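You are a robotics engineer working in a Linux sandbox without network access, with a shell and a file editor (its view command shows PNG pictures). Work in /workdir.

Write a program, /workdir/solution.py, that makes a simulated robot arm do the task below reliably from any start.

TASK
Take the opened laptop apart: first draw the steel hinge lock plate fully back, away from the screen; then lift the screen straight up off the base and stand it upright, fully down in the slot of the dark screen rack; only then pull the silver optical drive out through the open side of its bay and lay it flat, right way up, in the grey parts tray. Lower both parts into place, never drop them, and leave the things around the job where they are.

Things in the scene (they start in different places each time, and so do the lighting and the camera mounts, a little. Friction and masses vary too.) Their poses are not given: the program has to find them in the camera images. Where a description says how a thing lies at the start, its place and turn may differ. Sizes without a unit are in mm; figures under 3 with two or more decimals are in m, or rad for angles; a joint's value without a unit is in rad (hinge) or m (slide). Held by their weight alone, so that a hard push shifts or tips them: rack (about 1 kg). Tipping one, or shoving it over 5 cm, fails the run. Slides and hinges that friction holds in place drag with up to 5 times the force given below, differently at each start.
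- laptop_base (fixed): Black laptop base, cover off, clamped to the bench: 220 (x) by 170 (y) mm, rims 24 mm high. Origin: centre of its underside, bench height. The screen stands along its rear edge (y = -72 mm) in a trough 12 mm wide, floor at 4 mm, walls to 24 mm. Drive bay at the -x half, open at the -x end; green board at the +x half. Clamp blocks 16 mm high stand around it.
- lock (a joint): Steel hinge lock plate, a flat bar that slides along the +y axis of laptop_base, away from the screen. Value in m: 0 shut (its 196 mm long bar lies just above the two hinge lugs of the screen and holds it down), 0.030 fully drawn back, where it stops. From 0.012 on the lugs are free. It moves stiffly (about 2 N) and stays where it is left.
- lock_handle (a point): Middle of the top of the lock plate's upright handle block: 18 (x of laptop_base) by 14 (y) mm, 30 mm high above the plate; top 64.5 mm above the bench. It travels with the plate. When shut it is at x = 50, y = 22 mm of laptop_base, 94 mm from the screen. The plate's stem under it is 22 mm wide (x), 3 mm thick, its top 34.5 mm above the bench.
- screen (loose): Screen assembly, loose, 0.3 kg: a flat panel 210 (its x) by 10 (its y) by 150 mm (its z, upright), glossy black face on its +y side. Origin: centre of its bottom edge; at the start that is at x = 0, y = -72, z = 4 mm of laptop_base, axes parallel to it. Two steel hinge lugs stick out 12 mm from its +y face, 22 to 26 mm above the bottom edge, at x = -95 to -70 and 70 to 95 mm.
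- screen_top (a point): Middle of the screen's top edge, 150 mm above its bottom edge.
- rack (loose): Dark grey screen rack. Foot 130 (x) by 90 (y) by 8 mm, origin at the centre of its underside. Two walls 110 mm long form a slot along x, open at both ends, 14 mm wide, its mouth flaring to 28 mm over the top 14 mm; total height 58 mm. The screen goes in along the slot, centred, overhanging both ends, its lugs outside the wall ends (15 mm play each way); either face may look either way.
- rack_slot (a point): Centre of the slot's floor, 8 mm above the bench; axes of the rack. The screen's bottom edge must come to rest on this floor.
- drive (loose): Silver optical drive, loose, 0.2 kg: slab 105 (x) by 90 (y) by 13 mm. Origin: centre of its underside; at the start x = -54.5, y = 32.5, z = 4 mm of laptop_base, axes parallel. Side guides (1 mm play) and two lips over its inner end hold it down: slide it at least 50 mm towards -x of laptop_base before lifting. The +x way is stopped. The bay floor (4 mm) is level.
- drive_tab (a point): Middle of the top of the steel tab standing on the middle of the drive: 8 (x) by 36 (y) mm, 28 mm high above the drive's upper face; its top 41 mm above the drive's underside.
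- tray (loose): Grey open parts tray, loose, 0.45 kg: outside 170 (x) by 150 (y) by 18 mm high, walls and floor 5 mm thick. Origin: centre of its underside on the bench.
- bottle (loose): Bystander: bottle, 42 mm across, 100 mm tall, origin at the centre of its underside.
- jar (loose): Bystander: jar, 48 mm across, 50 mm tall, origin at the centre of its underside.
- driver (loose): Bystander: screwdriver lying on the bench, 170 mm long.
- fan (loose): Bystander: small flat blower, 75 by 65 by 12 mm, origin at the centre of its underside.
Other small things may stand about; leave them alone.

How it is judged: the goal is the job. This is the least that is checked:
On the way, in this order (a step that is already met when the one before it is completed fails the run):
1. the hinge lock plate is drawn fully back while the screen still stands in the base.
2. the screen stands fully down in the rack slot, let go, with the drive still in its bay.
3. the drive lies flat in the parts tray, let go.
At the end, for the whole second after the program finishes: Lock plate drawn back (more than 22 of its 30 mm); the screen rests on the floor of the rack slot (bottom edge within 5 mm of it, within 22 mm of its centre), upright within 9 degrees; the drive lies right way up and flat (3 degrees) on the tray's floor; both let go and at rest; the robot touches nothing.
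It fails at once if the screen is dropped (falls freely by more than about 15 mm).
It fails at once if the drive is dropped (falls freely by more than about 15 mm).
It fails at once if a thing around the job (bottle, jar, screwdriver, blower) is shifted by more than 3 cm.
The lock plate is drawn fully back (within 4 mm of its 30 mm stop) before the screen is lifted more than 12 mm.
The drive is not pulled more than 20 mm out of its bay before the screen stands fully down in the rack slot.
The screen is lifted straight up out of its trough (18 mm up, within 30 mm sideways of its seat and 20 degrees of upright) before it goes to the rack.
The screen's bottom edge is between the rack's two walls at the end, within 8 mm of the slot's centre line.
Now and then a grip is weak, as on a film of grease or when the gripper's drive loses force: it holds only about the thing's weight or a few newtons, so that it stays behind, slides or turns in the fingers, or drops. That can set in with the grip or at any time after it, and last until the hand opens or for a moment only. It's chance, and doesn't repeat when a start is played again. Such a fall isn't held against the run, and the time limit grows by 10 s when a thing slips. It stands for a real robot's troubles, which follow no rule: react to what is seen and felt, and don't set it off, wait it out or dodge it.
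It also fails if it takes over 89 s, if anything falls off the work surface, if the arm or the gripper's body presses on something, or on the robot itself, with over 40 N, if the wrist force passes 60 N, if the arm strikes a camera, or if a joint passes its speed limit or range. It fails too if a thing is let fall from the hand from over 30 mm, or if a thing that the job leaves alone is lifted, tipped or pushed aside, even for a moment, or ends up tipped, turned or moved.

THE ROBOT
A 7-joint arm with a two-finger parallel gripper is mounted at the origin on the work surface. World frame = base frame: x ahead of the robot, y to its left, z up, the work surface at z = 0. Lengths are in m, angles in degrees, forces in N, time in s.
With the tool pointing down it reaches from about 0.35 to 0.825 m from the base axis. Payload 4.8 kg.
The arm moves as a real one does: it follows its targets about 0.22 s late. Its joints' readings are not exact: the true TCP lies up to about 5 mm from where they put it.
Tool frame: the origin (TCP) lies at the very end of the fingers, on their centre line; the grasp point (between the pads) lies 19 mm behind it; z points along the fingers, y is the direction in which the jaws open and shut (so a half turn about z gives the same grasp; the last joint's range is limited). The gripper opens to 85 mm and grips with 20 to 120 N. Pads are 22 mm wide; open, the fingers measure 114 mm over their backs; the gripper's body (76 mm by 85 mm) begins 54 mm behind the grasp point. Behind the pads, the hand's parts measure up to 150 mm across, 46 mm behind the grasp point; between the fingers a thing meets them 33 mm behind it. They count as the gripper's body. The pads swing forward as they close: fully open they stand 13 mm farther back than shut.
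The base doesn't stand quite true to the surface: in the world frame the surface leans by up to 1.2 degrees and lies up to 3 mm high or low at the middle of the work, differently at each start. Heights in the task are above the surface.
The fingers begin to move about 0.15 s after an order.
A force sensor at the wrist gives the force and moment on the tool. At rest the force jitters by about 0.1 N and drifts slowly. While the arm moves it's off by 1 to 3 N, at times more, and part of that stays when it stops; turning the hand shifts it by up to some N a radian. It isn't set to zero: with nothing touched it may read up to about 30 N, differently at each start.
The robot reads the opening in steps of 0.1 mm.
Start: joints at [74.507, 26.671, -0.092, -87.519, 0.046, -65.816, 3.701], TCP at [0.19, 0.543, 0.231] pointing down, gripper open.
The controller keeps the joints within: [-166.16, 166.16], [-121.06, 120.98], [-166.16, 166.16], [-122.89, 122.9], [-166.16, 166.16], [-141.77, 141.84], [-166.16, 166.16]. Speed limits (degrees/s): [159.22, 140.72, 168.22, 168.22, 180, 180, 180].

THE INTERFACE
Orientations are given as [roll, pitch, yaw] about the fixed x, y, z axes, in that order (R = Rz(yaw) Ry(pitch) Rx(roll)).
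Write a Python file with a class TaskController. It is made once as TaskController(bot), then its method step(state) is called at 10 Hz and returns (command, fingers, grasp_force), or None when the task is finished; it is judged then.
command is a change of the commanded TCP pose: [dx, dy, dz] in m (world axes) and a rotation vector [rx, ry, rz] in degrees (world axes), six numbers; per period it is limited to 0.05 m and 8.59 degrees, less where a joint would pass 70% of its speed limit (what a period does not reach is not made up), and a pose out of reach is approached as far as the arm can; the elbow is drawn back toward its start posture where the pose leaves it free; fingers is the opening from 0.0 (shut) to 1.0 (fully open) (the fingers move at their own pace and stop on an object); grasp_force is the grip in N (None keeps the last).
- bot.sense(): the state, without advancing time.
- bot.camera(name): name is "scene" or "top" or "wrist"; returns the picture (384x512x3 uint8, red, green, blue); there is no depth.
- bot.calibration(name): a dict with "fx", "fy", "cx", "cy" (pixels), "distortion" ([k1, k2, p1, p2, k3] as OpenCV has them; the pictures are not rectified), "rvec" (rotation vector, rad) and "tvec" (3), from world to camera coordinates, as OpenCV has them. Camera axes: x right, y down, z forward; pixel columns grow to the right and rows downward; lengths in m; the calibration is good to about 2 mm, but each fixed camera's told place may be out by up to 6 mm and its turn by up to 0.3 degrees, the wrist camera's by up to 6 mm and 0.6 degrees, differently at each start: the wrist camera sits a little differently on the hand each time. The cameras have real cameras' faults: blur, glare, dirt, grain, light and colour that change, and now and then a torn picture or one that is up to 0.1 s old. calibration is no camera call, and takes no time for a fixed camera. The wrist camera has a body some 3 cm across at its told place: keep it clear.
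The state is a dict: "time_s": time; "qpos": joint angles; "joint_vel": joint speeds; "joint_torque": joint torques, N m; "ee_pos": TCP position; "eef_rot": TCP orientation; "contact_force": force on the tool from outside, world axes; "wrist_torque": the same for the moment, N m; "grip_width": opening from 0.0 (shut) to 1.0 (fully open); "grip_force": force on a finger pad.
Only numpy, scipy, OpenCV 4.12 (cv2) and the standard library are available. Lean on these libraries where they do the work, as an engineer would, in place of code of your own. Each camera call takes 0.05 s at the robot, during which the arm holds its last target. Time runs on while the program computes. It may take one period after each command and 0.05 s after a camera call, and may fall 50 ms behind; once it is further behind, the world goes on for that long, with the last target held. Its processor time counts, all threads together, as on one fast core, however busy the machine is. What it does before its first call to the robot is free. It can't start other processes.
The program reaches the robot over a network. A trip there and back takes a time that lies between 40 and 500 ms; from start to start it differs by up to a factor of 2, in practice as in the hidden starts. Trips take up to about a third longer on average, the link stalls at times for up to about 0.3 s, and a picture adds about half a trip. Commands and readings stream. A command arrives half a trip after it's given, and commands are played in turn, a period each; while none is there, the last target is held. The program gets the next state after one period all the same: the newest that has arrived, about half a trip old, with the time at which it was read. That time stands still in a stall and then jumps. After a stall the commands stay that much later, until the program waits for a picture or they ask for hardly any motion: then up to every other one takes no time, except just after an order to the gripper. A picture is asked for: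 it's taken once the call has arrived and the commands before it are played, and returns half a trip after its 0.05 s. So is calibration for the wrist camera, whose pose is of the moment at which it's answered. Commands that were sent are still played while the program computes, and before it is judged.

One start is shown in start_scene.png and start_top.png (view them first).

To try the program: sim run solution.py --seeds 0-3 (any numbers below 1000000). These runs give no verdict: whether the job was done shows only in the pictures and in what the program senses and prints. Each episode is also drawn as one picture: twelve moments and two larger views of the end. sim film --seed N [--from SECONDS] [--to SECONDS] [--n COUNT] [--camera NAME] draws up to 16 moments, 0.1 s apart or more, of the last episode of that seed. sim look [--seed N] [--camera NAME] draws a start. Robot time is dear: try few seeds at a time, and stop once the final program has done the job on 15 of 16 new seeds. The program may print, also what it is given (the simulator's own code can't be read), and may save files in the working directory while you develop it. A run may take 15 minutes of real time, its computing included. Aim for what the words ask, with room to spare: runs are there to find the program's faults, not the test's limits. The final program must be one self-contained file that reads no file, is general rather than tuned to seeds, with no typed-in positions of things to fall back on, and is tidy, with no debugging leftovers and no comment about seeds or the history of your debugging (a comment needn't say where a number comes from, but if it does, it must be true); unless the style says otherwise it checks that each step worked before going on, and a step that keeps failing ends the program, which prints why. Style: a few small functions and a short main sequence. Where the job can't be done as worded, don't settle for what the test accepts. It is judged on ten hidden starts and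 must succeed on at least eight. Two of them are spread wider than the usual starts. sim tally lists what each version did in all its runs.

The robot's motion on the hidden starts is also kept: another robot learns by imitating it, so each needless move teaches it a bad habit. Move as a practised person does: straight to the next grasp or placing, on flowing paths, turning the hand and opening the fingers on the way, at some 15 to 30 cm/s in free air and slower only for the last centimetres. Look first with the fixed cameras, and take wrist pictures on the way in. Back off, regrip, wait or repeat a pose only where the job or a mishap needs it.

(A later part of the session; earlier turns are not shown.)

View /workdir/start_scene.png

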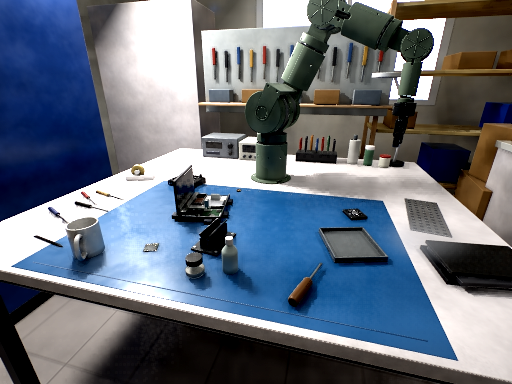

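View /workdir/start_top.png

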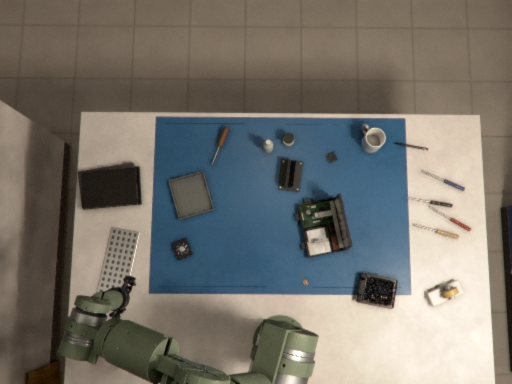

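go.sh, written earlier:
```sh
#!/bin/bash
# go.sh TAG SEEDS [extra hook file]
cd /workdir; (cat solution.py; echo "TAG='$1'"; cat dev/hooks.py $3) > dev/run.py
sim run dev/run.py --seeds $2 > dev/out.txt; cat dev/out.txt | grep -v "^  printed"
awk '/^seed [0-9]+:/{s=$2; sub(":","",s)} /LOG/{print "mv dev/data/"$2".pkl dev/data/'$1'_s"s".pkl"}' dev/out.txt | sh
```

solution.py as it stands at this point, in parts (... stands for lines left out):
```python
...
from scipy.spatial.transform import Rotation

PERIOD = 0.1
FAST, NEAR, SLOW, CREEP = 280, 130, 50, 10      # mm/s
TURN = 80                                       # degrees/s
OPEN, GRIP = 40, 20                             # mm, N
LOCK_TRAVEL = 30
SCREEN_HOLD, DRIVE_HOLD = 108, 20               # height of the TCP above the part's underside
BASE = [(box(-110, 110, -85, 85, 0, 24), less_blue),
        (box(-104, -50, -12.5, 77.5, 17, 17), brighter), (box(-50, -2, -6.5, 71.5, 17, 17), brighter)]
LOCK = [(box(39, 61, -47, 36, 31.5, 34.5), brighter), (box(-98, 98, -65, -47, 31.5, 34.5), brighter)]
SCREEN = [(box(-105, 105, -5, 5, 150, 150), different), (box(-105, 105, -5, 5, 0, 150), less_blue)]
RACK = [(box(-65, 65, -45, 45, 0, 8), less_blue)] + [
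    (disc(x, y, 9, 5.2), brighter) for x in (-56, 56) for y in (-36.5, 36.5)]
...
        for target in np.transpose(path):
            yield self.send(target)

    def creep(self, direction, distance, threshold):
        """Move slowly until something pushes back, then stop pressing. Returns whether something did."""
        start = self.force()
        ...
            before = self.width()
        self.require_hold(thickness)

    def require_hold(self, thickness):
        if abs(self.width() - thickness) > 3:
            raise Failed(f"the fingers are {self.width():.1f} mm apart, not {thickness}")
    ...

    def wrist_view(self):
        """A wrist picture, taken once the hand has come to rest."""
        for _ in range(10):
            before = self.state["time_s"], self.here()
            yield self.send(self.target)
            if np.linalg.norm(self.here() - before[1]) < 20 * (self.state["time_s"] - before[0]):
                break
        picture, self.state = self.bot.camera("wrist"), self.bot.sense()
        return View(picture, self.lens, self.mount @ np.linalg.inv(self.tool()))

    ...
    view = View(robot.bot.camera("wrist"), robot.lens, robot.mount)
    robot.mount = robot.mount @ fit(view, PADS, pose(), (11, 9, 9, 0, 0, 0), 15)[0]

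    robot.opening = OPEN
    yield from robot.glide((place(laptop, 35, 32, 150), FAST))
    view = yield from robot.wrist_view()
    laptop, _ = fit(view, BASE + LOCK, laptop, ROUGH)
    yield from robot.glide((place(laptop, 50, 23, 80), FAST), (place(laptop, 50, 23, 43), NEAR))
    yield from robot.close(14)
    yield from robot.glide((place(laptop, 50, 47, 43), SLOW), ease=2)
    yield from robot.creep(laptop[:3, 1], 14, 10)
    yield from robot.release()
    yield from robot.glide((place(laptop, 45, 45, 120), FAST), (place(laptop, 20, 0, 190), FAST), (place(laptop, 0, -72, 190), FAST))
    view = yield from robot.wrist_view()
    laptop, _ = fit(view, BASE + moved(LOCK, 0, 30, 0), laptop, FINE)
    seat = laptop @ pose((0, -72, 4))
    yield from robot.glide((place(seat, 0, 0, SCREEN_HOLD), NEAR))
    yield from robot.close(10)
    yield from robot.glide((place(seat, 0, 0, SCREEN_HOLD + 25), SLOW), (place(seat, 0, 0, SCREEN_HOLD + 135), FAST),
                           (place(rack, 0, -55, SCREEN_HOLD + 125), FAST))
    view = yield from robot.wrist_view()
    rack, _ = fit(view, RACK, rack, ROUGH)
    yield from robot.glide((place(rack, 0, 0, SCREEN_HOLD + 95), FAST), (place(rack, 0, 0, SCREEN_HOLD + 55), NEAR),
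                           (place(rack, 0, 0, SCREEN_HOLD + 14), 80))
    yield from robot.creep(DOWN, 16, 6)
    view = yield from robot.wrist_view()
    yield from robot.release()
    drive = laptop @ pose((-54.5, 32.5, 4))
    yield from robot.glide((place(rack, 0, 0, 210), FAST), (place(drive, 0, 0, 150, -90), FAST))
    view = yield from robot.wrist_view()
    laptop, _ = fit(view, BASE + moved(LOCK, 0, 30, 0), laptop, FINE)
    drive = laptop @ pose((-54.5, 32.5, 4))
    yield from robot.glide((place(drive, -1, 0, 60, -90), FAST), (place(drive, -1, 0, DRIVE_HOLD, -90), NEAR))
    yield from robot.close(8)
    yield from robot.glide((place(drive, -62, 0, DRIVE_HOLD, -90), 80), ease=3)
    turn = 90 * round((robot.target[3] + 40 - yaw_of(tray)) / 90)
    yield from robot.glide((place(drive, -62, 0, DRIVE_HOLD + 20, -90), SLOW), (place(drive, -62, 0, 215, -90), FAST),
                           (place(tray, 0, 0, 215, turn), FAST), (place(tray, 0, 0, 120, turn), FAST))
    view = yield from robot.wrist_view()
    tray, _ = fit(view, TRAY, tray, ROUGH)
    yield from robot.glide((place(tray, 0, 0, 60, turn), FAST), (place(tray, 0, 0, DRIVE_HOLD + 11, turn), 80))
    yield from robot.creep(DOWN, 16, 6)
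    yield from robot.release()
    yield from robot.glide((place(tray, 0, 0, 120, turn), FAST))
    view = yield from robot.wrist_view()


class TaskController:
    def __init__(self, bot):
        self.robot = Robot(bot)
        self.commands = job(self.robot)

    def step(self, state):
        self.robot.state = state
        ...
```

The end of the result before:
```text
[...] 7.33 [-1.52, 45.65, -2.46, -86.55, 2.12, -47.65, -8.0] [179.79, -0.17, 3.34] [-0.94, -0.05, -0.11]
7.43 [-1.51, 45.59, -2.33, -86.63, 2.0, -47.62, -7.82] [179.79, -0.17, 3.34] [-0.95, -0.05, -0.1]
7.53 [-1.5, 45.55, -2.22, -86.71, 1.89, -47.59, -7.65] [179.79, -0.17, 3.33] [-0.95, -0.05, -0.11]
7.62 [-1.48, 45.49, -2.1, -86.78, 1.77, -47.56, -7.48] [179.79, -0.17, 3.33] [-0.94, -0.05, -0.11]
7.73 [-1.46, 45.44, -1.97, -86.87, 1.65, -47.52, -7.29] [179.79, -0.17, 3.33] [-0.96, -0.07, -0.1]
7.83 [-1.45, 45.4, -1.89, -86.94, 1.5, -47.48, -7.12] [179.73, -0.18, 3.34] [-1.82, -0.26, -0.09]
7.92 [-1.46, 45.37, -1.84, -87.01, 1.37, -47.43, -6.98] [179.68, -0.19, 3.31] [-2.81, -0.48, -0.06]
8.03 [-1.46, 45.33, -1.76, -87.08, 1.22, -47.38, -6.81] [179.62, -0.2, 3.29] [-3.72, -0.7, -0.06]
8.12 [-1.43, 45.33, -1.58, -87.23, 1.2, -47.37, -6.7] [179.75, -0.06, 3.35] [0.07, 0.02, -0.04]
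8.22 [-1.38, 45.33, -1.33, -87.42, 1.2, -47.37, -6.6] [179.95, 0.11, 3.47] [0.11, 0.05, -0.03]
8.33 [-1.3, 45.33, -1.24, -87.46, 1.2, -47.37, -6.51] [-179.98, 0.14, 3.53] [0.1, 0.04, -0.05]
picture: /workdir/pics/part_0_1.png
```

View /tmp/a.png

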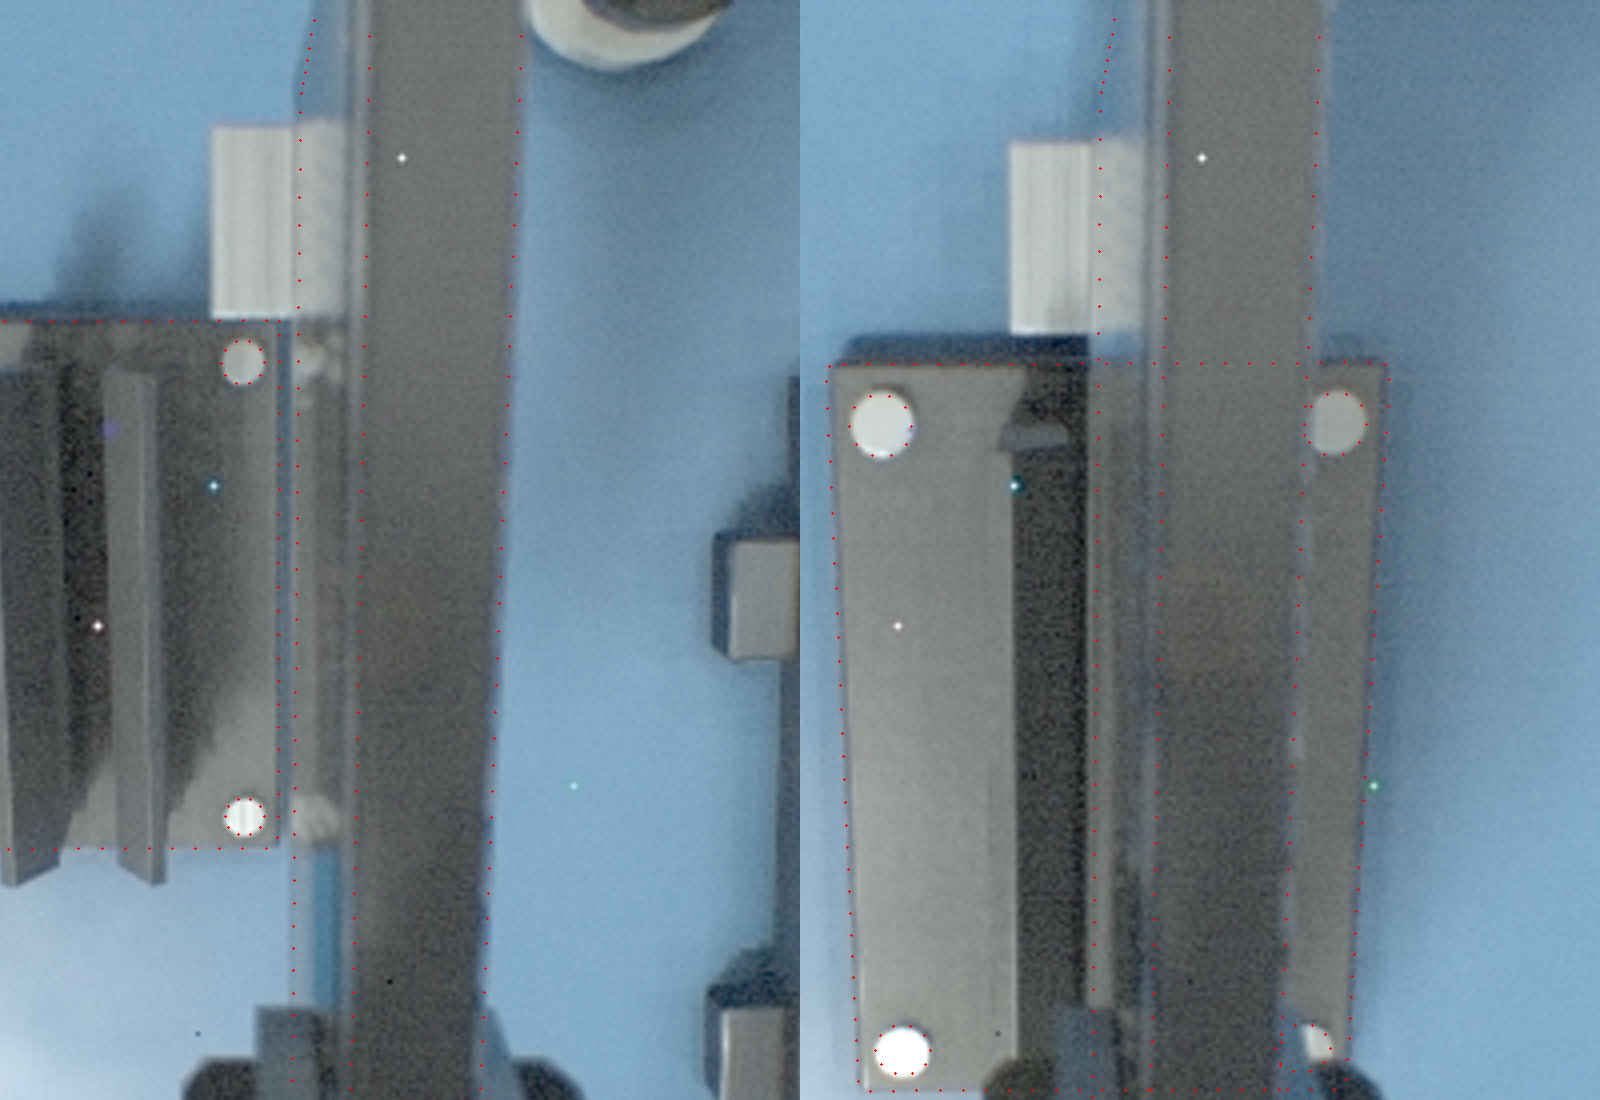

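```bash
cd /workdir; python3 - <<'E'
s=open('solution.py').read()
a=s.index("    def creep(");b=s.index("    def require_hold")
s=s[:a]+'''    def until_contact(self, motion, direction, threshold):
        """Follow a motion until something pushes back, then stop pressing. Returns whether something did."""
        free = self.force()
        for command in motion:
            yield command
            if (free - self.force()) @ direction > threshold:
                yield self.send(self.target + np.r_[direction, 0] * ((self.here() - self.target)[:3] @ direction - 1))
                return True
        return False

    def settle(self, speed):
        """Wait until the hand has caught up with its target and is slower than `speed`."""
        for _ in range(12):
            time, place = self.state["time_s"], self.here()
            yield self.send(self.target)
            if np.linalg.norm(self.here() - place) < speed * (self.state["time_s"] - time) and np.linalg.norm(self.here() - self.target) < 12:
                break

    def close(self, thickness):
        yield from self.settle(60)
        self.opening = 0
        yield self.send(self.target + (0, 0, 2, 0))
        for _ in range(12):
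            if self.state["grip_force"] > 10:
                break
            yield self.send(self.target)
        self.require_hold(thickness)

'''+s[b:]
a=s.index("        for _ in range(10):\n            before");b=s.index("        picture, self.state")
s=s[:a]+"        yield from self.settle(20)\n"+s[b:]
s=s.replace("280, 130, 50, 10 ","280, 130, 50, 5  ").replace("OPEN, GRIP = 40, 20","OPEN, GRIP = 34, 20").replace("108, 20  ","110, 20  ")
s=s.replace('''SCREEN = [(box(-105, 105, -5, 5, 150, 150), different), (box(-105, 105, -5, 5, 0, 150), less_blue)]''','''SCREEN = [(box(-105, 105, -5, 5, 150, 150), different), (box(70, 95, 5, 17, 26, 26), brighter)]''')
a=s.index("    robot.opening = OPEN\n    yield from robot.glide((place(laptop, 35");b=s.index("class TaskController")
s=s[:a]+'''    robot.opening = OPEN
    yield from robot.glide((place(laptop, 30, 30, 160), FAST))
    view = yield from robot.wrist_view()
    laptop, _ = fit(view, BASE + LOCK, laptop, ROUGH)
    yield from robot.glide((place(laptop, 50, 24, 80), FAST), (place(laptop, 50, 24, 44), NEAR))
    robot.opening = 20
    ok = yield from robot.until_contact(robot.glide((place(laptop, 50, 53, 44), SLOW), (place(laptop, 50, 68, 44), 12), ease=2), laptop[:3, 1], 16)
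    print("lock", ok, apply(np.linalg.inv(laptop), robot.here()[:3]), robot.width())
    robot.opening = OPEN
    seat = laptop @ pose((0, -72, 4))
    yield from robot.glide((place(laptop, 50, 53, 44), SLOW), (place(laptop, 48, 50, 110), FAST), (place(laptop, 25, 0, 195), FAST), (place(seat, 0, 0, 200), FAST),
                           (place(seat, 0, 0, SCREEN_HOLD), NEAR))
    yield from robot.close(10)
    hold = robot.here()[2] - seat[2, 3]
    yield from robot.glide((place(seat, 0, 0, SCREEN_HOLD + 25), SLOW), (place(seat, 0, 0, SCREEN_HOLD + 135), FAST),
                           (place(rack, 0, -55, SCREEN_HOLD + 115), FAST))
    view = yield from robot.wrist_view()
    rack, _ = fit(view, RACK, rack, ROUGH)
    T, _ = fit(view, moved(SCREEN, 0, 0, -129), robot.tool() @ pose((0, 0, -19), (180, 0, 0)), (0, 1, 12, 0, 6, 0))
    print("hold", hold, "seen", robot.here()[2] - T[2, 3] + 129)
    ok = yield from robot.until_contact(robot.glide((place(rack, 0, 0, hold + 90), FAST), (place(rack, 0, 0, hold + 55), NEAR),
                           (place(rack, 0, 0, hold + 16), 80), (place(rack, 0, 0, hold), CREEP)), DOWN, 8)
    print("rack", ok, robot.here()[2] - rack[2, 3] - 8 - hold)
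    yield from robot.release()
    view = yield from robot.wrist_view()
    drive = laptop @ pose((-54.5, 32.5, 4))
    yield from robot.glide((place(rack, 0, 0, 210), FAST), (place(drive, 0, 0, 140, -90), FAST))
    view = yield from robot.wrist_view()
    laptop, _ = fit(view, BASE + moved(LOCK, 0, 30, 0), laptop, FINE)
    drive = laptop @ pose((-54.5, 32.5, 4))
    yield from robot.glide((place(drive, -2, 0, 60, -90), FAST), (place(drive, -2, 0, DRIVE_HOLD, -90), NEAR))
    robot.opening = 12
    yield from robot.glide((place(drive, -55, 0, DRIVE_HOLD, -90), 80), ease=3)
    robot.opening = 0
    yield from robot.glide((place(drive, -64, 0, DRIVE_HOLD, -90), 30), ease=2)
    hold = robot.here()[2] - drive[2, 3]
    turn = 90 * round((robot.target[3] + 40 - yaw_of(tray)) / 90)
    yield from robot.glide((place(drive, -64, 0, DRIVE_HOLD + 20, -90), SLOW), (place(drive, -64, 0, 215, -90), FAST),
                           (place(tray, 0, 0, 215, turn), FAST), (place(tray, 0, 0, 120, turn), FAST))
    view = yield from robot.wrist_view()
    tray, _ = fit(view, TRAY, tray, ROUGH)
    ok = yield from robot.until_contact(robot.glide((place(tray, 0, 0, 60, turn), FAST), (place(tray, 0, 0, hold + 13, turn), 80), (place(tray, 0, 0, hold - 3, turn), CREEP)), DOWN, 8)
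    print("tray", ok, hold, robot.here()[2] - tray[2, 3] - 5 - hold)
    yield from robot.release()
    yield from robot.glide((place(tray, 0, 0, 120, turn), FAST))
    view = yield from robot.wrist_view()


'''+s[b:]
open('solution.py','w').write(s)
E
dev/go.sh b 1 && python3 dev/log.py b_s1 5.3 60 | awk '!/glide$/ || /contact/ || !/ g 0 /'
```

View /tmp/a.png

```text
seed 1: ran (30.25 s, 0.55 s of it while the program computed)
  peaks (forces smoothed over 0.04 s; joint_speed as a share of its limit): {'wrist_N': 35.32, 'joint_speed': 0.27}
    LOG b_179727
    lock True [48.71734386 52.52768826 42.6834821 ] 20.065573770491802
    hold 111.21621327684271 seen 106.76062475620492
    rack True -0.20404891031421357
    tray True 20.90827815181212 4.580634199175051
seed 1 drawn, picture: /workdir/pics/film_10_1.png
1 run
0 t0.0 5 [ 568.5 -110.9    0.0    0.0    0.0    2.4] moved [0.5 1.1 0.0 0.0 0.0 2.4] 0.52
0 t0.0 1 [627.3 141.1   0.0   0.0   0.0  -0.8] moved [ 3.3 -2.9  0.0  0.0  0.0 -0.8] 0.62
0 t0.0 1 [474.2 382.1   0.0   0.0   0.0   5.2] moved [ 1.8 -2.3  0.0  0.0  0.0 -4.8] 0.56
1 t0.0 4 [-4.4 -3.5 -2.5  0.0  0.0  0.0] moved [-4.4 -3.5 -2.5  0.0  0.0  0.0] 0.52
2 t4.2 5 [ 573.8 -120.1   -4.7    0.0    0.0    3.4] moved [ 5.0 -9.4 -4.7  0.0  0.0  1.0] 0.35
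3 t12.2 5 [628.6 136.1  -5.8   0.0   0.0  -0.6] moved [ 1.4 -5.0 -5.8  0.0  0.0  0.2] 0.52
3 t12.2 2 [626.6  85.3 248.5  -0.0   3.3  -0.9] moved [ 0.0  0.0  3.2 -0.0  3.3 -0.0] 0.45
5 t18.7 5 [ 573.5 -119.7   -5.5    0.0    0.0    3.1] moved [-0.3  0.4 -0.8  0.0  0.0 -0.3] 0.49
6 t25.2 1 [480.2 371.8 -10.4   0.0   0.0   6.5] moved [  5.0 -10.8 -10.4   0.0   0.0   1.3] 0.28
5.42 [622.2 -90.7  39.3   3.4] err [-2.6 -2.0 11.0] F [-0.4 -0.2 -1.4] w 34.0 g 0 until_contact
5.53 [621.9 -85.7  39.3   3.4] err [-0.6 -7.0  6.0] F [ 0.2  0.4 -0.1] w 34.0 g 0 until_contact
5.62 [621.6 -80.7  39.3   3.4] err [  1.2 -11.8   4.7] F [-0.8  0.3 -0.0] w 34.0 g 0 until_contact
5.73 [621.3 -75.7  39.3   3.4] err [  2.0 -15.9   3.5] F [-0.3 -5.8  5.5] w 22.1 g 3 until_contact
5.83 [621.0 -70.7  39.3   3.4] err [  2.0 -20.0   2.3] F [ 2.2 -5.8  5.2] w 20.1 g 3 until_contact
5.93 [620.7 -66.1  39.3   3.4] err [  1.3 -22.5   0.7] F [ 2.5 -5.8  4.9] w 20.1 g 3 until_contact
6.03 [620.6 -63.4  39.3   3.4] err [  0.4 -21.5  -0.7] F [ 2.6 -6.1  5.1] w 20.1 g 3 until_contact
6.13 [620.5 -62.2  39.3   3.4] err [ -0.2 -17.2  -1.5] F [ 2.4 -5.5  4.8] w 20.1 g 3 until_contact
6.23 [620.4 -61.0  39.3   3.4] err [ -0.4 -13.6  -1.5] F [ 1.7 -5.1  2.5] w 20.1 g 3 until_contact
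6.33 [620.4 -59.8  39.3   3.4] err [ -0.5 -10.9  -1.4] F [ 2.3 -5.5 -1.4] w 20.1 g 3 until_contact
6.43 [620.3 -58.6  39.3   3.4] err [-0.6 -9.6 -1.4] F [ 3.0 -5.1 -0.6] w 20.1 g 3 until_contact
6.53 [620.2 -57.4  39.3   3.4] err [-0.6 -9.4 -1.5] F [ 3.2 -5.9  0.3] w 20.1 g 3 until_contact
6.63 [620.1 -56.2  39.3   3.4] err [-0.6 -9.3 -1.5] F [ 3.2 -5.7  1.0] w 20.1 g 3 until_contact
6.72 [620.1 -55.0  39.3   3.4] err [ -0.6 -10.0  -1.4] F [  3.3 -14.3  -2.5] w 20.1 g 7 until_contact
6.83 [620.7 -65.8  39.3   3.4] err [-1.3  0.9 -1.4] F [  5.1 -20.2  -5.3] w 20.1 g 10 until_contact
6.93 [620.7 -65.8  40.9   3.4] err [-1.3  1.0 -2.9] F [  6.3 -27.2  -8.0] w 20.1 g 14 glide
7.03 [620.4 -65.7  48.0   3.4] err [-1.1  1.0 -9.9] F [  6.9 -33.8 -10.8] w 20.1 g 17 glide
7.12 [619.9 -66.3  63.5   3.4] err [ -0.4   1.3 -25.6] F [  1.5 -18.2  -2.4] w 20.1 g 9 glide
8.93 [ 578.1 -192.0  109.3    3.4] err [-0.4  1.0 12.3] F [-0.8  0.4 -1.4] w 34.0 g 0 close/settle
9.03 [ 578.1 -192.0  109.3    3.4] err [-0.4  0.8  5.9] F [-0.2 -0.1 -0.8] w 34.0 g 0 close/settle
9.13 [ 578.1 -192.0  111.3    3.4] err [-0.3  0.6  0.7] F [-0.4 -0.0  0.1] w 34.0 g 0 close
9.22 [ 578.1 -192.0  111.3    3.4] err [ 0.2  0.4 -0.1] F [0.2 0.2 0.3] w 34.0 g 0 close
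9.32 [ 578.1 -192.0  111.3    3.4] err [ 0.4  0.3 -0.5] F [-0.4  0.5  0.1] w 34.0 g 0 close
9.43 [ 578.1 -192.0  111.3    3.4] err [ 0.4  0.4 -0.7] F [-0.3  0.4 -0.0] w 23.2 g 0 close
9.53 [ 578.1 -192.0  111.7    3.4] err [ 0.5  0.2 -1.2] F [-0.6 -2.6  0.5] w 9.7 g 24 glide
9.63 [ 578.1 -192.0  113.4    3.4] err [ 0.5 -0.2 -2.9] F [-0.8 -1.1  8.8] w 9.7 g 24 glide
9.73 [ 578.1 -192.0  116.7    3.4] err [ 0.5 -0.4 -6.3] F [-2.5 -0.2 17.8] w 9.7 g 25 glide
9.83 [ 578.1 -192.0  121.3    3.4] err [  0.7  -0.3 -10.8] F [-0.9 -1.3  0.1] w 9.7 g 22 glide
9.93 [ 578.1 -192.0  127.1    3.4] err [  1.2  -0.1 -16.1] F [-0.5 -1.6 -3.5] w 9.7 g 22 glide
10.03 [ 578.1 -192.0  136.3    3.4] err [  0.4   0.2 -23.4] F [ 0.4 -3.0 -3.6] w 9.7 g 23 glide
10.12 [ 578.1 -192.0  152.0    3.4] err [ -1.0   0.4 -35.7] F [ 0.5 -3.8 -3.2] w 9.7 g 24 glide
10.22 [ 578.1 -192.0  174.7    3.4] err [ -2.8   0.7 -53.4] F [ 0.7 -5.4 -3.8] w 9.8 g 26 glide
10.32 [ 578.3 -190.9  200.3    3.4] err [ -5.5   0.0 -72.9] F [ 0.8 -7.5 -4.0] w 9.8 g 30 glide
10.43 [ 579.2 -185.3  222.3    3.3] err [ -7.7  -4.6 -83.6] F [ 0.4 -2.6 -3.0] w 9.7 g 21 glide
10.53 [ 581.6 -171.8  235.6    3.1] err [ -9.0 -17.1 -80.0] F [-0.3 -0.0 -4.6] w 9.7 g 21 glide
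10.62 [ 585.3 -150.3  240.2    2.8] err [-11.9 -38.6 -64.3] F [ 1.2 -0.8 -5.1] w 9.7 g 21 glide
10.72 [ 589.9 -123.9  239.6    2.4] err [-15.1 -63.7 -40.0] F [-0.6 -0.3 -3.2] w 9.7 g 21 glide
10.83 [594.7 -96.4 237.7   1.9] err [-17.8 -85.8 -16.3] F [-1.9  0.5 -1.5] w 9.7 g 21 glide
10.93 [599.5 -68.9 235.8   1.5] err [-18.7 -98.6  -1.9] F [ 0.1 -0.3 -0.8] w 9.7 g 21 glide
11.03 [604.3 -41.4 233.9   1.1] err [ -19.3 -106.0    4.7] F [-2.0 -1.0 -2.3] w 9.7 g 21 glide
11.13 [609.1 -13.9 231.9   0.7] err [ -17.5 -106.2    8.2] F [-0.4  0.3 -3.3] w 9.7 g 21 glide
11.23 [613.9  13.7 230.0   0.3] err [ -16.9 -106.8    9.9] F [-0.2  1.2 -2.5] w 9.7 g 21 glide
11.33 [618.5  40.3 228.2  -0.1] err [ -17.2 -106.2   11.6] F [-0.2  1.8 -2.7] w 9.7 g 21 glide
11.43 [622.5  63.0 226.6  -0.5] err [ -18.2 -101.4   12.3] F [-0.9 -0.9 -3.9] w 9.7 g 21 glide
11.53 [625.1  78.0 225.6  -0.7] err [-17.9 -89.2  10.8] F [-0.8 -1.3 -3.2] w 9.7 g 21 glide
11.62 [626.3  84.7 225.1  -0.8] err [-14.3 -71.1   9.4] F [-0.6 -0.4 -3.0] w 9.7 g 21 glide
11.73 [626.5  86.1 225.0  -0.8] err [ -8.8 -45.5   7.3] F [ 0.3 -0.1 -3.0] w 9.7 g 21 glide
11.83 [626.5  86.1 225.0  -0.8] err [ -5.6 -25.4   5.1] F [ 0.0  0.7 -1.7] w 9.7 g 21 wrist_view/settle
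11.93 [626.5  86.1 225.0  -0.8] err [ -3.5 -13.0   3.7] F [ 0.2  0.9 -2.4] w 9.7 g 21 wrist_view/settle
12.03 [626.5  86.1 225.0  -0.8] err [-1.4 -5.4  2.6] F [ 0.4  0.3 -2.9] w 9.7 g 21 wrist_view/settle
12.12 [626.5  86.1 225.0  -0.8] err [-0.5 -3.0  1.8] F [ 0.2  0.4 -3.3] w 9.7 g 21 wrist_view/settle
12.22 [626.6  88.1 223.8  -0.8] err [-0.3 -3.9  2.4] F [-0.4  0.5 -2.7] w 9.7 g 21 until_contact
12.48 [626.9  96.2 219.1  -0.8] err [ -0.2 -10.3   7.2] F [-0.6  0.2 -2.6] w 9.7 g 21 until_contact
12.58 [627.5 110.4 209.7  -0.7] err [ -0.8 -24.1  16.4] F [-0.3  0.4 -2.6] w 9.7 g 21 until_contact
12.68 [628.1 124.9 197.0  -0.7] err [ -1.7 -37.5  28.4] F [-0.3  0.2 -1.9] w 9.7 g 21 until_contact
12.78 [628.4 133.5 183.6  -0.6] err [ -2.8 -41.8  39.6] F [-1.9 -1.0 -2.5] w 9.7 g 21 until_contact
12.88 [628.5 136.0 171.2  -0.6] err [ -0.2 -34.3  47.0] F [ 0.4 -0.6 -2.5] w 9.7 g 21 until_contact
12.98 [628.6 136.1 160.2  -0.6] err [  2.6 -20.3  49.2] F [ 0.3 -1.2 -2.0] w 9.7 g 21 until_contact
13.08 [628.6 136.1 150.9  -0.6] err [ 3.7 -8.2 45.7] F [-0.1  2.2 -2.8] w 9.7 g 21 until_contact
13.18 [628.6 136.1 142.5  -0.6] err [ 1.4 -1.8 38.5] F [-0.2  1.5 -2.8] w 9.7 g 21 until_contact
13.28 [628.6 136.1 134.8  -0.6] err [-0.4  0.9 32.8] F [ 0.3  1.3 -3.5] w 9.7 g 21 until_contact
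13.38 [628.6 136.1 128.1  -0.6] err [-0.5  2.1 30.2] F [-0.2  1.0 -3.1] w 9.7 g 21 until_contact
13.47 [628.6 136.1 123.5  -0.6] err [ 0.2  1.6 27.0] F [-0.8 -0.6 -2.3] w 9.7 g 21 until_contact
13.58 [628.6 136.1 121.1  -0.6] err [ 0.8  0.6 21.6] F [-1.0 -0.2 -3.0] w 9.7 g 21 until_contact
13.68 [628.6 136.1 120.2  -0.6] err [ 0.6  0.4 15.1] F [ 0.2 -0.2 -3.3] w 9.7 g 21 until_contact
13.78 [628.6 136.1 119.7  -0.6] err [0.2 0.4 9.0] F [-0.3 -0.2 -3.3] w 9.7 g 21 until_contact
13.88 [628.6 136.1 119.2  -0.6] err [-0.1  0.2  4.8] F [-0.0 -0.1 -3.4] w 9.7 g 21 until_contact
13.98 [628.6 136.1 118.7  -0.6] err [-0.0  0.1  3.1] F [-0.4  0.5 -3.0] w 9.7 g 21 until_contact
14.07 [628.6 136.1 118.2  -0.6] err [0.3 0.1 3.1] F [-0.2  0.4 -2.9] w 9.7 g 21 until_contact
14.18 [628.6 136.1 117.7  -0.6] err [0.7 0.0 3.5] F [ 0.2  0.2 -2.6] w 9.7 g 21 until_contact
14.28 [628.6 136.1 117.2  -0.6] err [ 0.9 -0.0  3.8] F [-0.3  0.4 -2.8] w 9.7 g 21 until_contact
14.38 [628.6 136.1 116.7  -0.6] err [ 0.8 -0.1  3.6] F [-0.6  0.2 -2.9] w 9.7 g 21 until_contact
14.48 [628.6 136.1 116.2  -0.6] err [ 0.6 -0.2  3.0] F [-0.7  0.5 -3.4] w 9.7 g 21 until_contact
14.57 [628.6 136.1 115.7  -0.6] err [ 0.5 -0.3  2.6] F [-0.4  0.6 -3.2] w 9.7 g 21 until_contact
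14.68 [628.6 136.1 115.2  -0.6] err [ 0.5 -0.4  2.5] F [-0.2  0.5 -3.0] w 9.7 g 21 until_contact
14.78 [628.6 136.1 114.7  -0.6] err [ 0.4 -0.2  2.6] F [ 0.0  0.3 -3.2] w 9.7 g 21 until_contact
14.88 [628.6 136.1 114.2  -0.6] err [0.3 0.2 2.7] F [-0.2  0.4 -2.9] w 9.7 g 21 until_contact
14.97 [628.6 136.1 113.7  -0.6] err [0.3 0.2 2.8] F [-0.2  0.3 -2.8] w 9.7 g 21 until_contact
15.07 [628.6 136.1 113.2  -0.6] err [0.3 0.3 2.7] F [-0.1  0.1 -2.9] w 9.7 g 21 until_contact
15.18 [628.6 136.1 112.7  -0.6] err [0.2 0.3 2.6] F [-0.4 -0.1 -3.1] w 9.7 g 21 until_contact
15.28 [628.6 136.1 112.2  -0.6] err [0.2 0.4 2.5] F [-0.4  0.3 -3.4] w 9.7 g 21 until_contact
15.38 [628.6 136.1 111.7  -0.6] err [0.2 0.4 2.6] F [ 0.0 -0.2 -3.2] w 9.7 g 21 until_contact
15.48 [628.6 136.1 111.2  -0.6] err [0.2 0.4 2.6] F [-0.2 -0.1 -2.9] w 9.7 g 21 until_contact
15.53 [628.6 136.1 110.7  -0.6] err [0.2 0.4 2.8] F [-0.2  0.2 -3.2] w 9.7 g 21 until_contact
15.68 [628.6 136.1 114.2  -0.6] err [ 0.5  0.3 -1.0] F [-0.8  0.4 11.1] w 9.7 g 23 until_contact
15.78 [628.6 136.1 114.2  -0.6] err [ 0.6  0.2 -1.0] F [-3.4  0.5 14.5] w 9.7 g 24 release
15.88 [628.6 136.1 114.2  -0.6] err [ 0.7  0.2 -1.0] F [-3.3  0.7 17.4] w 9.7 g 24 release
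15.97 [628.6 136.1 114.2  -0.6] err [ 0.6  0.2 -1.0] F [-2.6  0.6 16.2] w 9.7 g 24 release
16.08 [628.6 136.1 114.2  -0.6] err [ 0.6  0.2 -1.1] F [-0.8 -0.1 -0.5] w 20.4 g 0 wrist_view/settle
18.12 [517.5 -90.9 139.3 -86.6] err [16.7 26.4 15.8] F [-0.6  0.2  0.4] w 34.0 g 0 wrist_view/settle
18.23 [517.5 -90.9 139.3 -86.6] err [10.4 13.7 12.2] F [-0.6  0.4  0.4] w 34.0 g 0 wrist_view/settle
18.32 [517.5 -90.9 139.3 -86.6] err [7.6 7.8 9.8] F [0.1 1.1 0.1] w 34.0 g 0 wrist_view/settle
18.43 [517.5 -90.9 139.3 -86.6] err [4.3 2.9 7.0] F [-0.4  0.2  0.1] w 34.0 g 0 wrist_view/settle
18.53 [517.5 -90.9 139.3 -86.6] err [2.1 2.6 4.0] F [-0.8  0.7  0.6] w 34.0 g 0 wrist_view/settle
18.63 [517.5 -90.9 139.3 -86.6] err [1.1 2.4 1.8] F [-0.1  0.6 -0.1] w 34.0 g 0 wrist_view/settle
20.49 [475.4 -92.4  18.5 -87.0] err [28.5  2.3 -1.4] F [ 5.0  1.0 23.8] w 12.0 g 14 glide
21.19 [453.4 -93.5  18.5 -87.0] err [9.8 0.9 1.0] F [ 2.2  1.9 14.1] w 7.5 g 27 glide
21.29 [453.4 -93.5  18.5 -87.0] err [8.6 0.6 0.9] F [ 3.9  8.4 16.7] w 7.5 g 27 glide
21.39 [453.4 -93.5  19.0 -87.0] err [5.9 0.5 0.5] F [ 2.8  5.0 16.7] w 7.5 g 27 glide
21.49 [453.4 -93.5  20.6 -87.0] err [ 3.1  0.4 -1.2] F [1.4 3.4 9.4] w 7.5 g 26 glide
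21.59 [453.4 -93.5  24.0 -87.0] err [ 1.5  0.3 -4.5] F [1.8 4.6 7.5] w 7.5 g 26 glide
21.69 [453.4 -93.5  28.5 -87.0] err [ 0.9  0.2 -9.1] F [0.7 4.0 2.6] w 7.5 g 25 glide
21.79 [453.4 -93.5  35.5 -87.0] err [  0.6   0.3 -15.6] F [-0.2  2.1 -2.3] w 7.5 g 24 glide
21.89 [453.4 -93.5  48.1 -87.0] err [  1.4   0.4 -26.7] F [-0.3  0.1 -2.0] w 7.5 g 24 glide
21.99 [453.4 -93.5  68.5 -87.0] err [ -0.0   1.3 -43.7] F [-0.5  0.7 -2.3] w 7.5 g 24 glide
22.09 [453.4 -93.5  94.5 -87.0] err [ -2.0   0.9 -64.2] F [ 0.3  0.9 -2.1] w 7.5 g 24 glide
22.19 [453.4 -93.5 122.5 -87.0] err [ -5.5   0.3 -83.6] F [-0.7  0.9 -3.2] w 7.5 g 24 glide
22.29 [453.4 -93.5 150.5 -87.0] err [ -7.3   0.3 -97.3] F [-0.2  1.0 -2.7] w 7.5 g 24 glide
22.39 [453.5 -91.8 176.8 -86.9] err [  -6.6   -0.9 -102.9] F [-0.3  1.1 -2.8] w 7.5 g 24 glide
22.48 [453.8 -84.2 197.2 -86.9] err [  -5.8   -8.4 -100.0] F [-0.6 -0.6 -1.6] w 7.5 g 24 glide
22.59 [454.5 -67.9 209.0 -86.8] err [ -5.2 -24.6 -81.6] F [ 1.0  1.6 -1.0] w 7.5 g 24 glide
22.69 [455.6 -44.0 213.1 -86.7] err [ -5.2 -47.4 -58.2] F [ 0.6 -1.3 -0.4] w 7.5 g 24 glide
22.78 [456.8 -16.6 213.8 -86.6] err [ -5.3 -71.2 -36.5] F [-0.4  0.3 -0.8] w 7.5 g 24 glide
22.89 [458.0  11.4 213.9 -86.5] err [ -5.6 -89.6 -16.4] F [ 0.6  0.2 -1.4] w 7.5 g 24 glide
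22.99 [459.2  39.3 214.0 -86.3] err [  -6.4 -102.2   -5.6] F [ 0.6 -0.1 -0.4] w 7.5 g 24 glide
23.09 [460.4  67.3 214.0 -86.2] err [  -6.2 -107.0   -0.7] F [-0.8  1.5 -3.3] w 7.5 g 24 glide
23.19 [461.7  95.3 214.1 -86.1] err [  -5.4 -108.5    1.1] F [ 1.2  0.1 -2.0] w 7.5 g 24 glide
23.28 [462.9 123.3 214.2 -86.0] err [  -5.9 -111.5    1.2] F [-0.7  1.1 -0.8] w 7.5 g 24 glide
23.39 [464.1 151.2 214.3 -85.8] err [  -7.3 -109.9    0.8] F [-1.4  0.5 -2.0] w 7.5 g 24 glide
23.49 [465.3 179.2 214.4 -85.7] err [  -7.0 -110.2    2.4] F [-0.1 -1.4 -3.7] w 7.5 g 24 glide
23.59 [466.6 207.2 214.5 -85.6] err [  -6.2 -110.3    4.2] F [-0.9  0.2 -0.9] w 7.5 g 24 glide
23.69 [467.8 235.1 214.6 -85.5] err [  -5.9 -110.6    4.8] F [-0.1  0.7 -2.0] w 7.5 g 24 glide
23.79 [469.0 263.1 214.6 -85.3] err [  -5.8 -110.9    4.6] F [ 0.0 -0.7 -1.3] w 7.5 g 24 glide
23.88 [470.2 291.1 214.7 -85.2] err [  -5.8 -113.5    4.3] F [-0.1  1.5 -2.5] w 7.5 g 24 glide
23.99 [471.4 319.1 214.8 -85.1] err [  -5.5 -111.4    4.3] F [ 1.1  2.8 -1.7] w 7.5 g 24 glide
24.09 [472.6 345.3 213.1 -85.0] err [  -5.2 -109.9    6.2] F [-1.1  1.3 -1.9] w 7.5 g 24 glide
24.19 [473.5 365.7 205.6 -84.9] err [  -4.7 -102.5   14.0] F [-0.2 -0.1 -0.5] w 7.5 g 24 glide
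24.29 [474.0 377.4 189.4 -84.8] err [ -3.7 -86.4  30.4] F [ 1.2  0.5 -1.0] w 7.5 g 24 glide
24.39 [474.2 381.5 166.3 -84.8] err [ -2.2 -63.3  52.7] F [-0.9 -0.4 -2.3] w 7.5 g 24 glide
24.49 [474.2 382.1 143.7 -84.8] err [ -0.5 -39.5  71.3] F [ 1.6  2.0 -1.5] w 7.5 g 24 glide
24.59 [474.2 382.1 128.4 -84.8] err [ -0.8 -22.4  76.2] F [-1.7  0.3 -0.9] w 7.5 g 24 glide
24.69 [474.2 382.1 121.5 -84.8] err [ 0.8 -9.4 64.3] F [-0.3  2.0 -2.9] w 7.5 g 24 glide
24.79 [474.2 382.1 120.0 -84.8] err [ 3.2 -1.6 45.5] F [ 1.1  1.3 -3.0] w 7.5 g 24 glide
24.89 [474.2 382.1 120.0 -84.8] err [ 2.6  1.1 25.9] F [ 0.2  1.1 -3.4] w 7.5 g 24 wrist_view/settle
24.98 [474.2 382.1 120.0 -84.8] err [ 0.7  1.3 12.4] F [ 0.2 -0.0 -3.3] w 7.5 g 24 wrist_view/settle
25.09 [474.2 382.1 120.0 -84.8] err [-0.5  1.1  4.5] F [ 0.1  0.9 -2.2] w 7.5 g 24 wrist_view/settle
25.19 [474.4 381.7 117.7 -84.8] err [0.2 1.3 5.7] F [ 0.1  0.6 -1.5] w 7.5 g 24 until_contact
25.43 [475.2 380.4 108.5 -84.6] err [ 0.3  2.6 14.8] F [-0.3  0.8 -1.6] w 7.5 g 24 until_contact
25.54 [476.6 377.9  90.8 -84.2] err [-1.2  5.0 32.0] F [-0.3  0.6 -2.2] w 7.5 g 24 until_contact
25.63 [478.3 375.0  69.4 -83.9] err [-2.6  7.8 51.7] F [-0.3  0.1 -1.6] w 7.5 g 24 until_contact
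25.74 [479.5 372.9  51.2 -83.6] err [-3.0  9.8 63.7] F [-0.2 -0.1 -1.6] w 7.5 g 24 until_contact
25.84 [480.1 372.0  39.0 -83.5] err [-3.4 10.5 63.7] F [ 0.7  0.9 -0.7] w 7.5 g 24 until_contact
25.94 [480.2 371.8  31.1 -83.5] err [-3.9  9.0 53.2] F [-0.1  0.4 -1.5] w 7.5 g 24 until_contact
26.04 [480.2 371.8  26.1 -83.5] err [-4.3  5.9 38.1] F [ 0.3  0.7 -1.8] w 7.5 g 24 until_contact
26.13 [480.2 371.8  23.5 -83.5] err [-4.5  3.3 24.8] F [-1.0  0.1 -3.0] w 7.5 g 24 until_contact
26.24 [480.2 371.8  22.5 -83.5] err [-3.7  1.3 13.1] F [ 0.4  0.1 -2.9] w 7.5 g 24 until_contact
26.33 [480.2 371.8  22.0 -83.5] err [-2.2  0.8  8.0] F [ 0.2  0.8 -2.6] w 7.5 g 24 until_contact
26.44 [480.2 371.8  21.5 -83.5] err [-0.5  1.0  5.8] F [-0.4  0.5 -2.2] w 7.5 g 24 until_contact
26.54 [480.2 371.8  21.0 -83.5] err [0.5 1.2 5.3] F [-0.5  0.3 -2.3] w 7.5 g 24 until_contact
26.64 [480.2 371.8  20.5 -83.5] err [1.1 1.0 4.9] F [-0.3  0.6 -1.6] w 7.5 g 24 until_contact
26.73 [480.2 371.8  20.0 -83.5] err [1.3 0.5 4.3] F [-0.6  0.3 -1.5] w 7.5 g 24 until_contact
26.84 [480.2 371.8  19.5 -83.5] err [ 1.3 -0.2  3.4] F [-0.7  0.5 -1.7] w 7.5 g 24 until_contact
26.94 [480.2 371.8  19.0 -83.5] err [ 1.3 -0.9  2.8] F [-0.5  0.7 -2.0] w 7.5 g 24 until_contact
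27.04 [480.2 371.8  18.5 -83.5] err [ 1.5 -1.4  2.6] F [-0.4  1.1 -0.4] w 7.5 g 24 until_contact
27.14 [480.2 371.8  18.0 -83.5] err [ 1.8 -1.7  2.7] F [-0.6  1.8  5.6] w 7.5 g 25 until_contact
27.24 [480.2 371.8  21.4 -83.5] err [ 2.1 -2.0 -1.0] F [-1.2  2.4  8.5] w 7.5 g 26 until_contact
27.34 [480.2 371.8  21.4 -83.5] err [ 2.4 -2.3 -1.3] F [-1.0  2.6 11.0] w 7.5 g 29 release
27.44 [480.2 371.8  21.4 -83.5] err [ 2.5 -2.4 -1.6] F [ 1.4  3.3 14.4] w 7.5 g 32 release
27.54 [480.2 371.8  21.4 -83.5] err [ 2.4 -2.4 -1.5] F [ 3.0  3.0 14.5] w 7.5 g 31 release
28.43 [480.2 371.8 109.6 -83.5] err [  1.2   0.9 -12.7] F [-0.3 -0.1  0.2] w 34.0 g 0 wrist_view/settle
28.54 [480.2 371.8 109.6 -83.5] err [ 1.9  1.6 -1.3] F [ 0.2 -0.2  1.1] w 34.0 g 0 wrist_view/settle
28.64 [480.2 371.8 109.6 -83.5] err [1.1 1.1 0.7] F [-0.3  0.0 -0.1] w 34.0 g 0 wrist_view/settle
28.74 [480.2 371.8 109.6 -83.5] err [0.4 0.5 0.9] F [-0.4  0.7 -0.3] w 34.0 g 0
```

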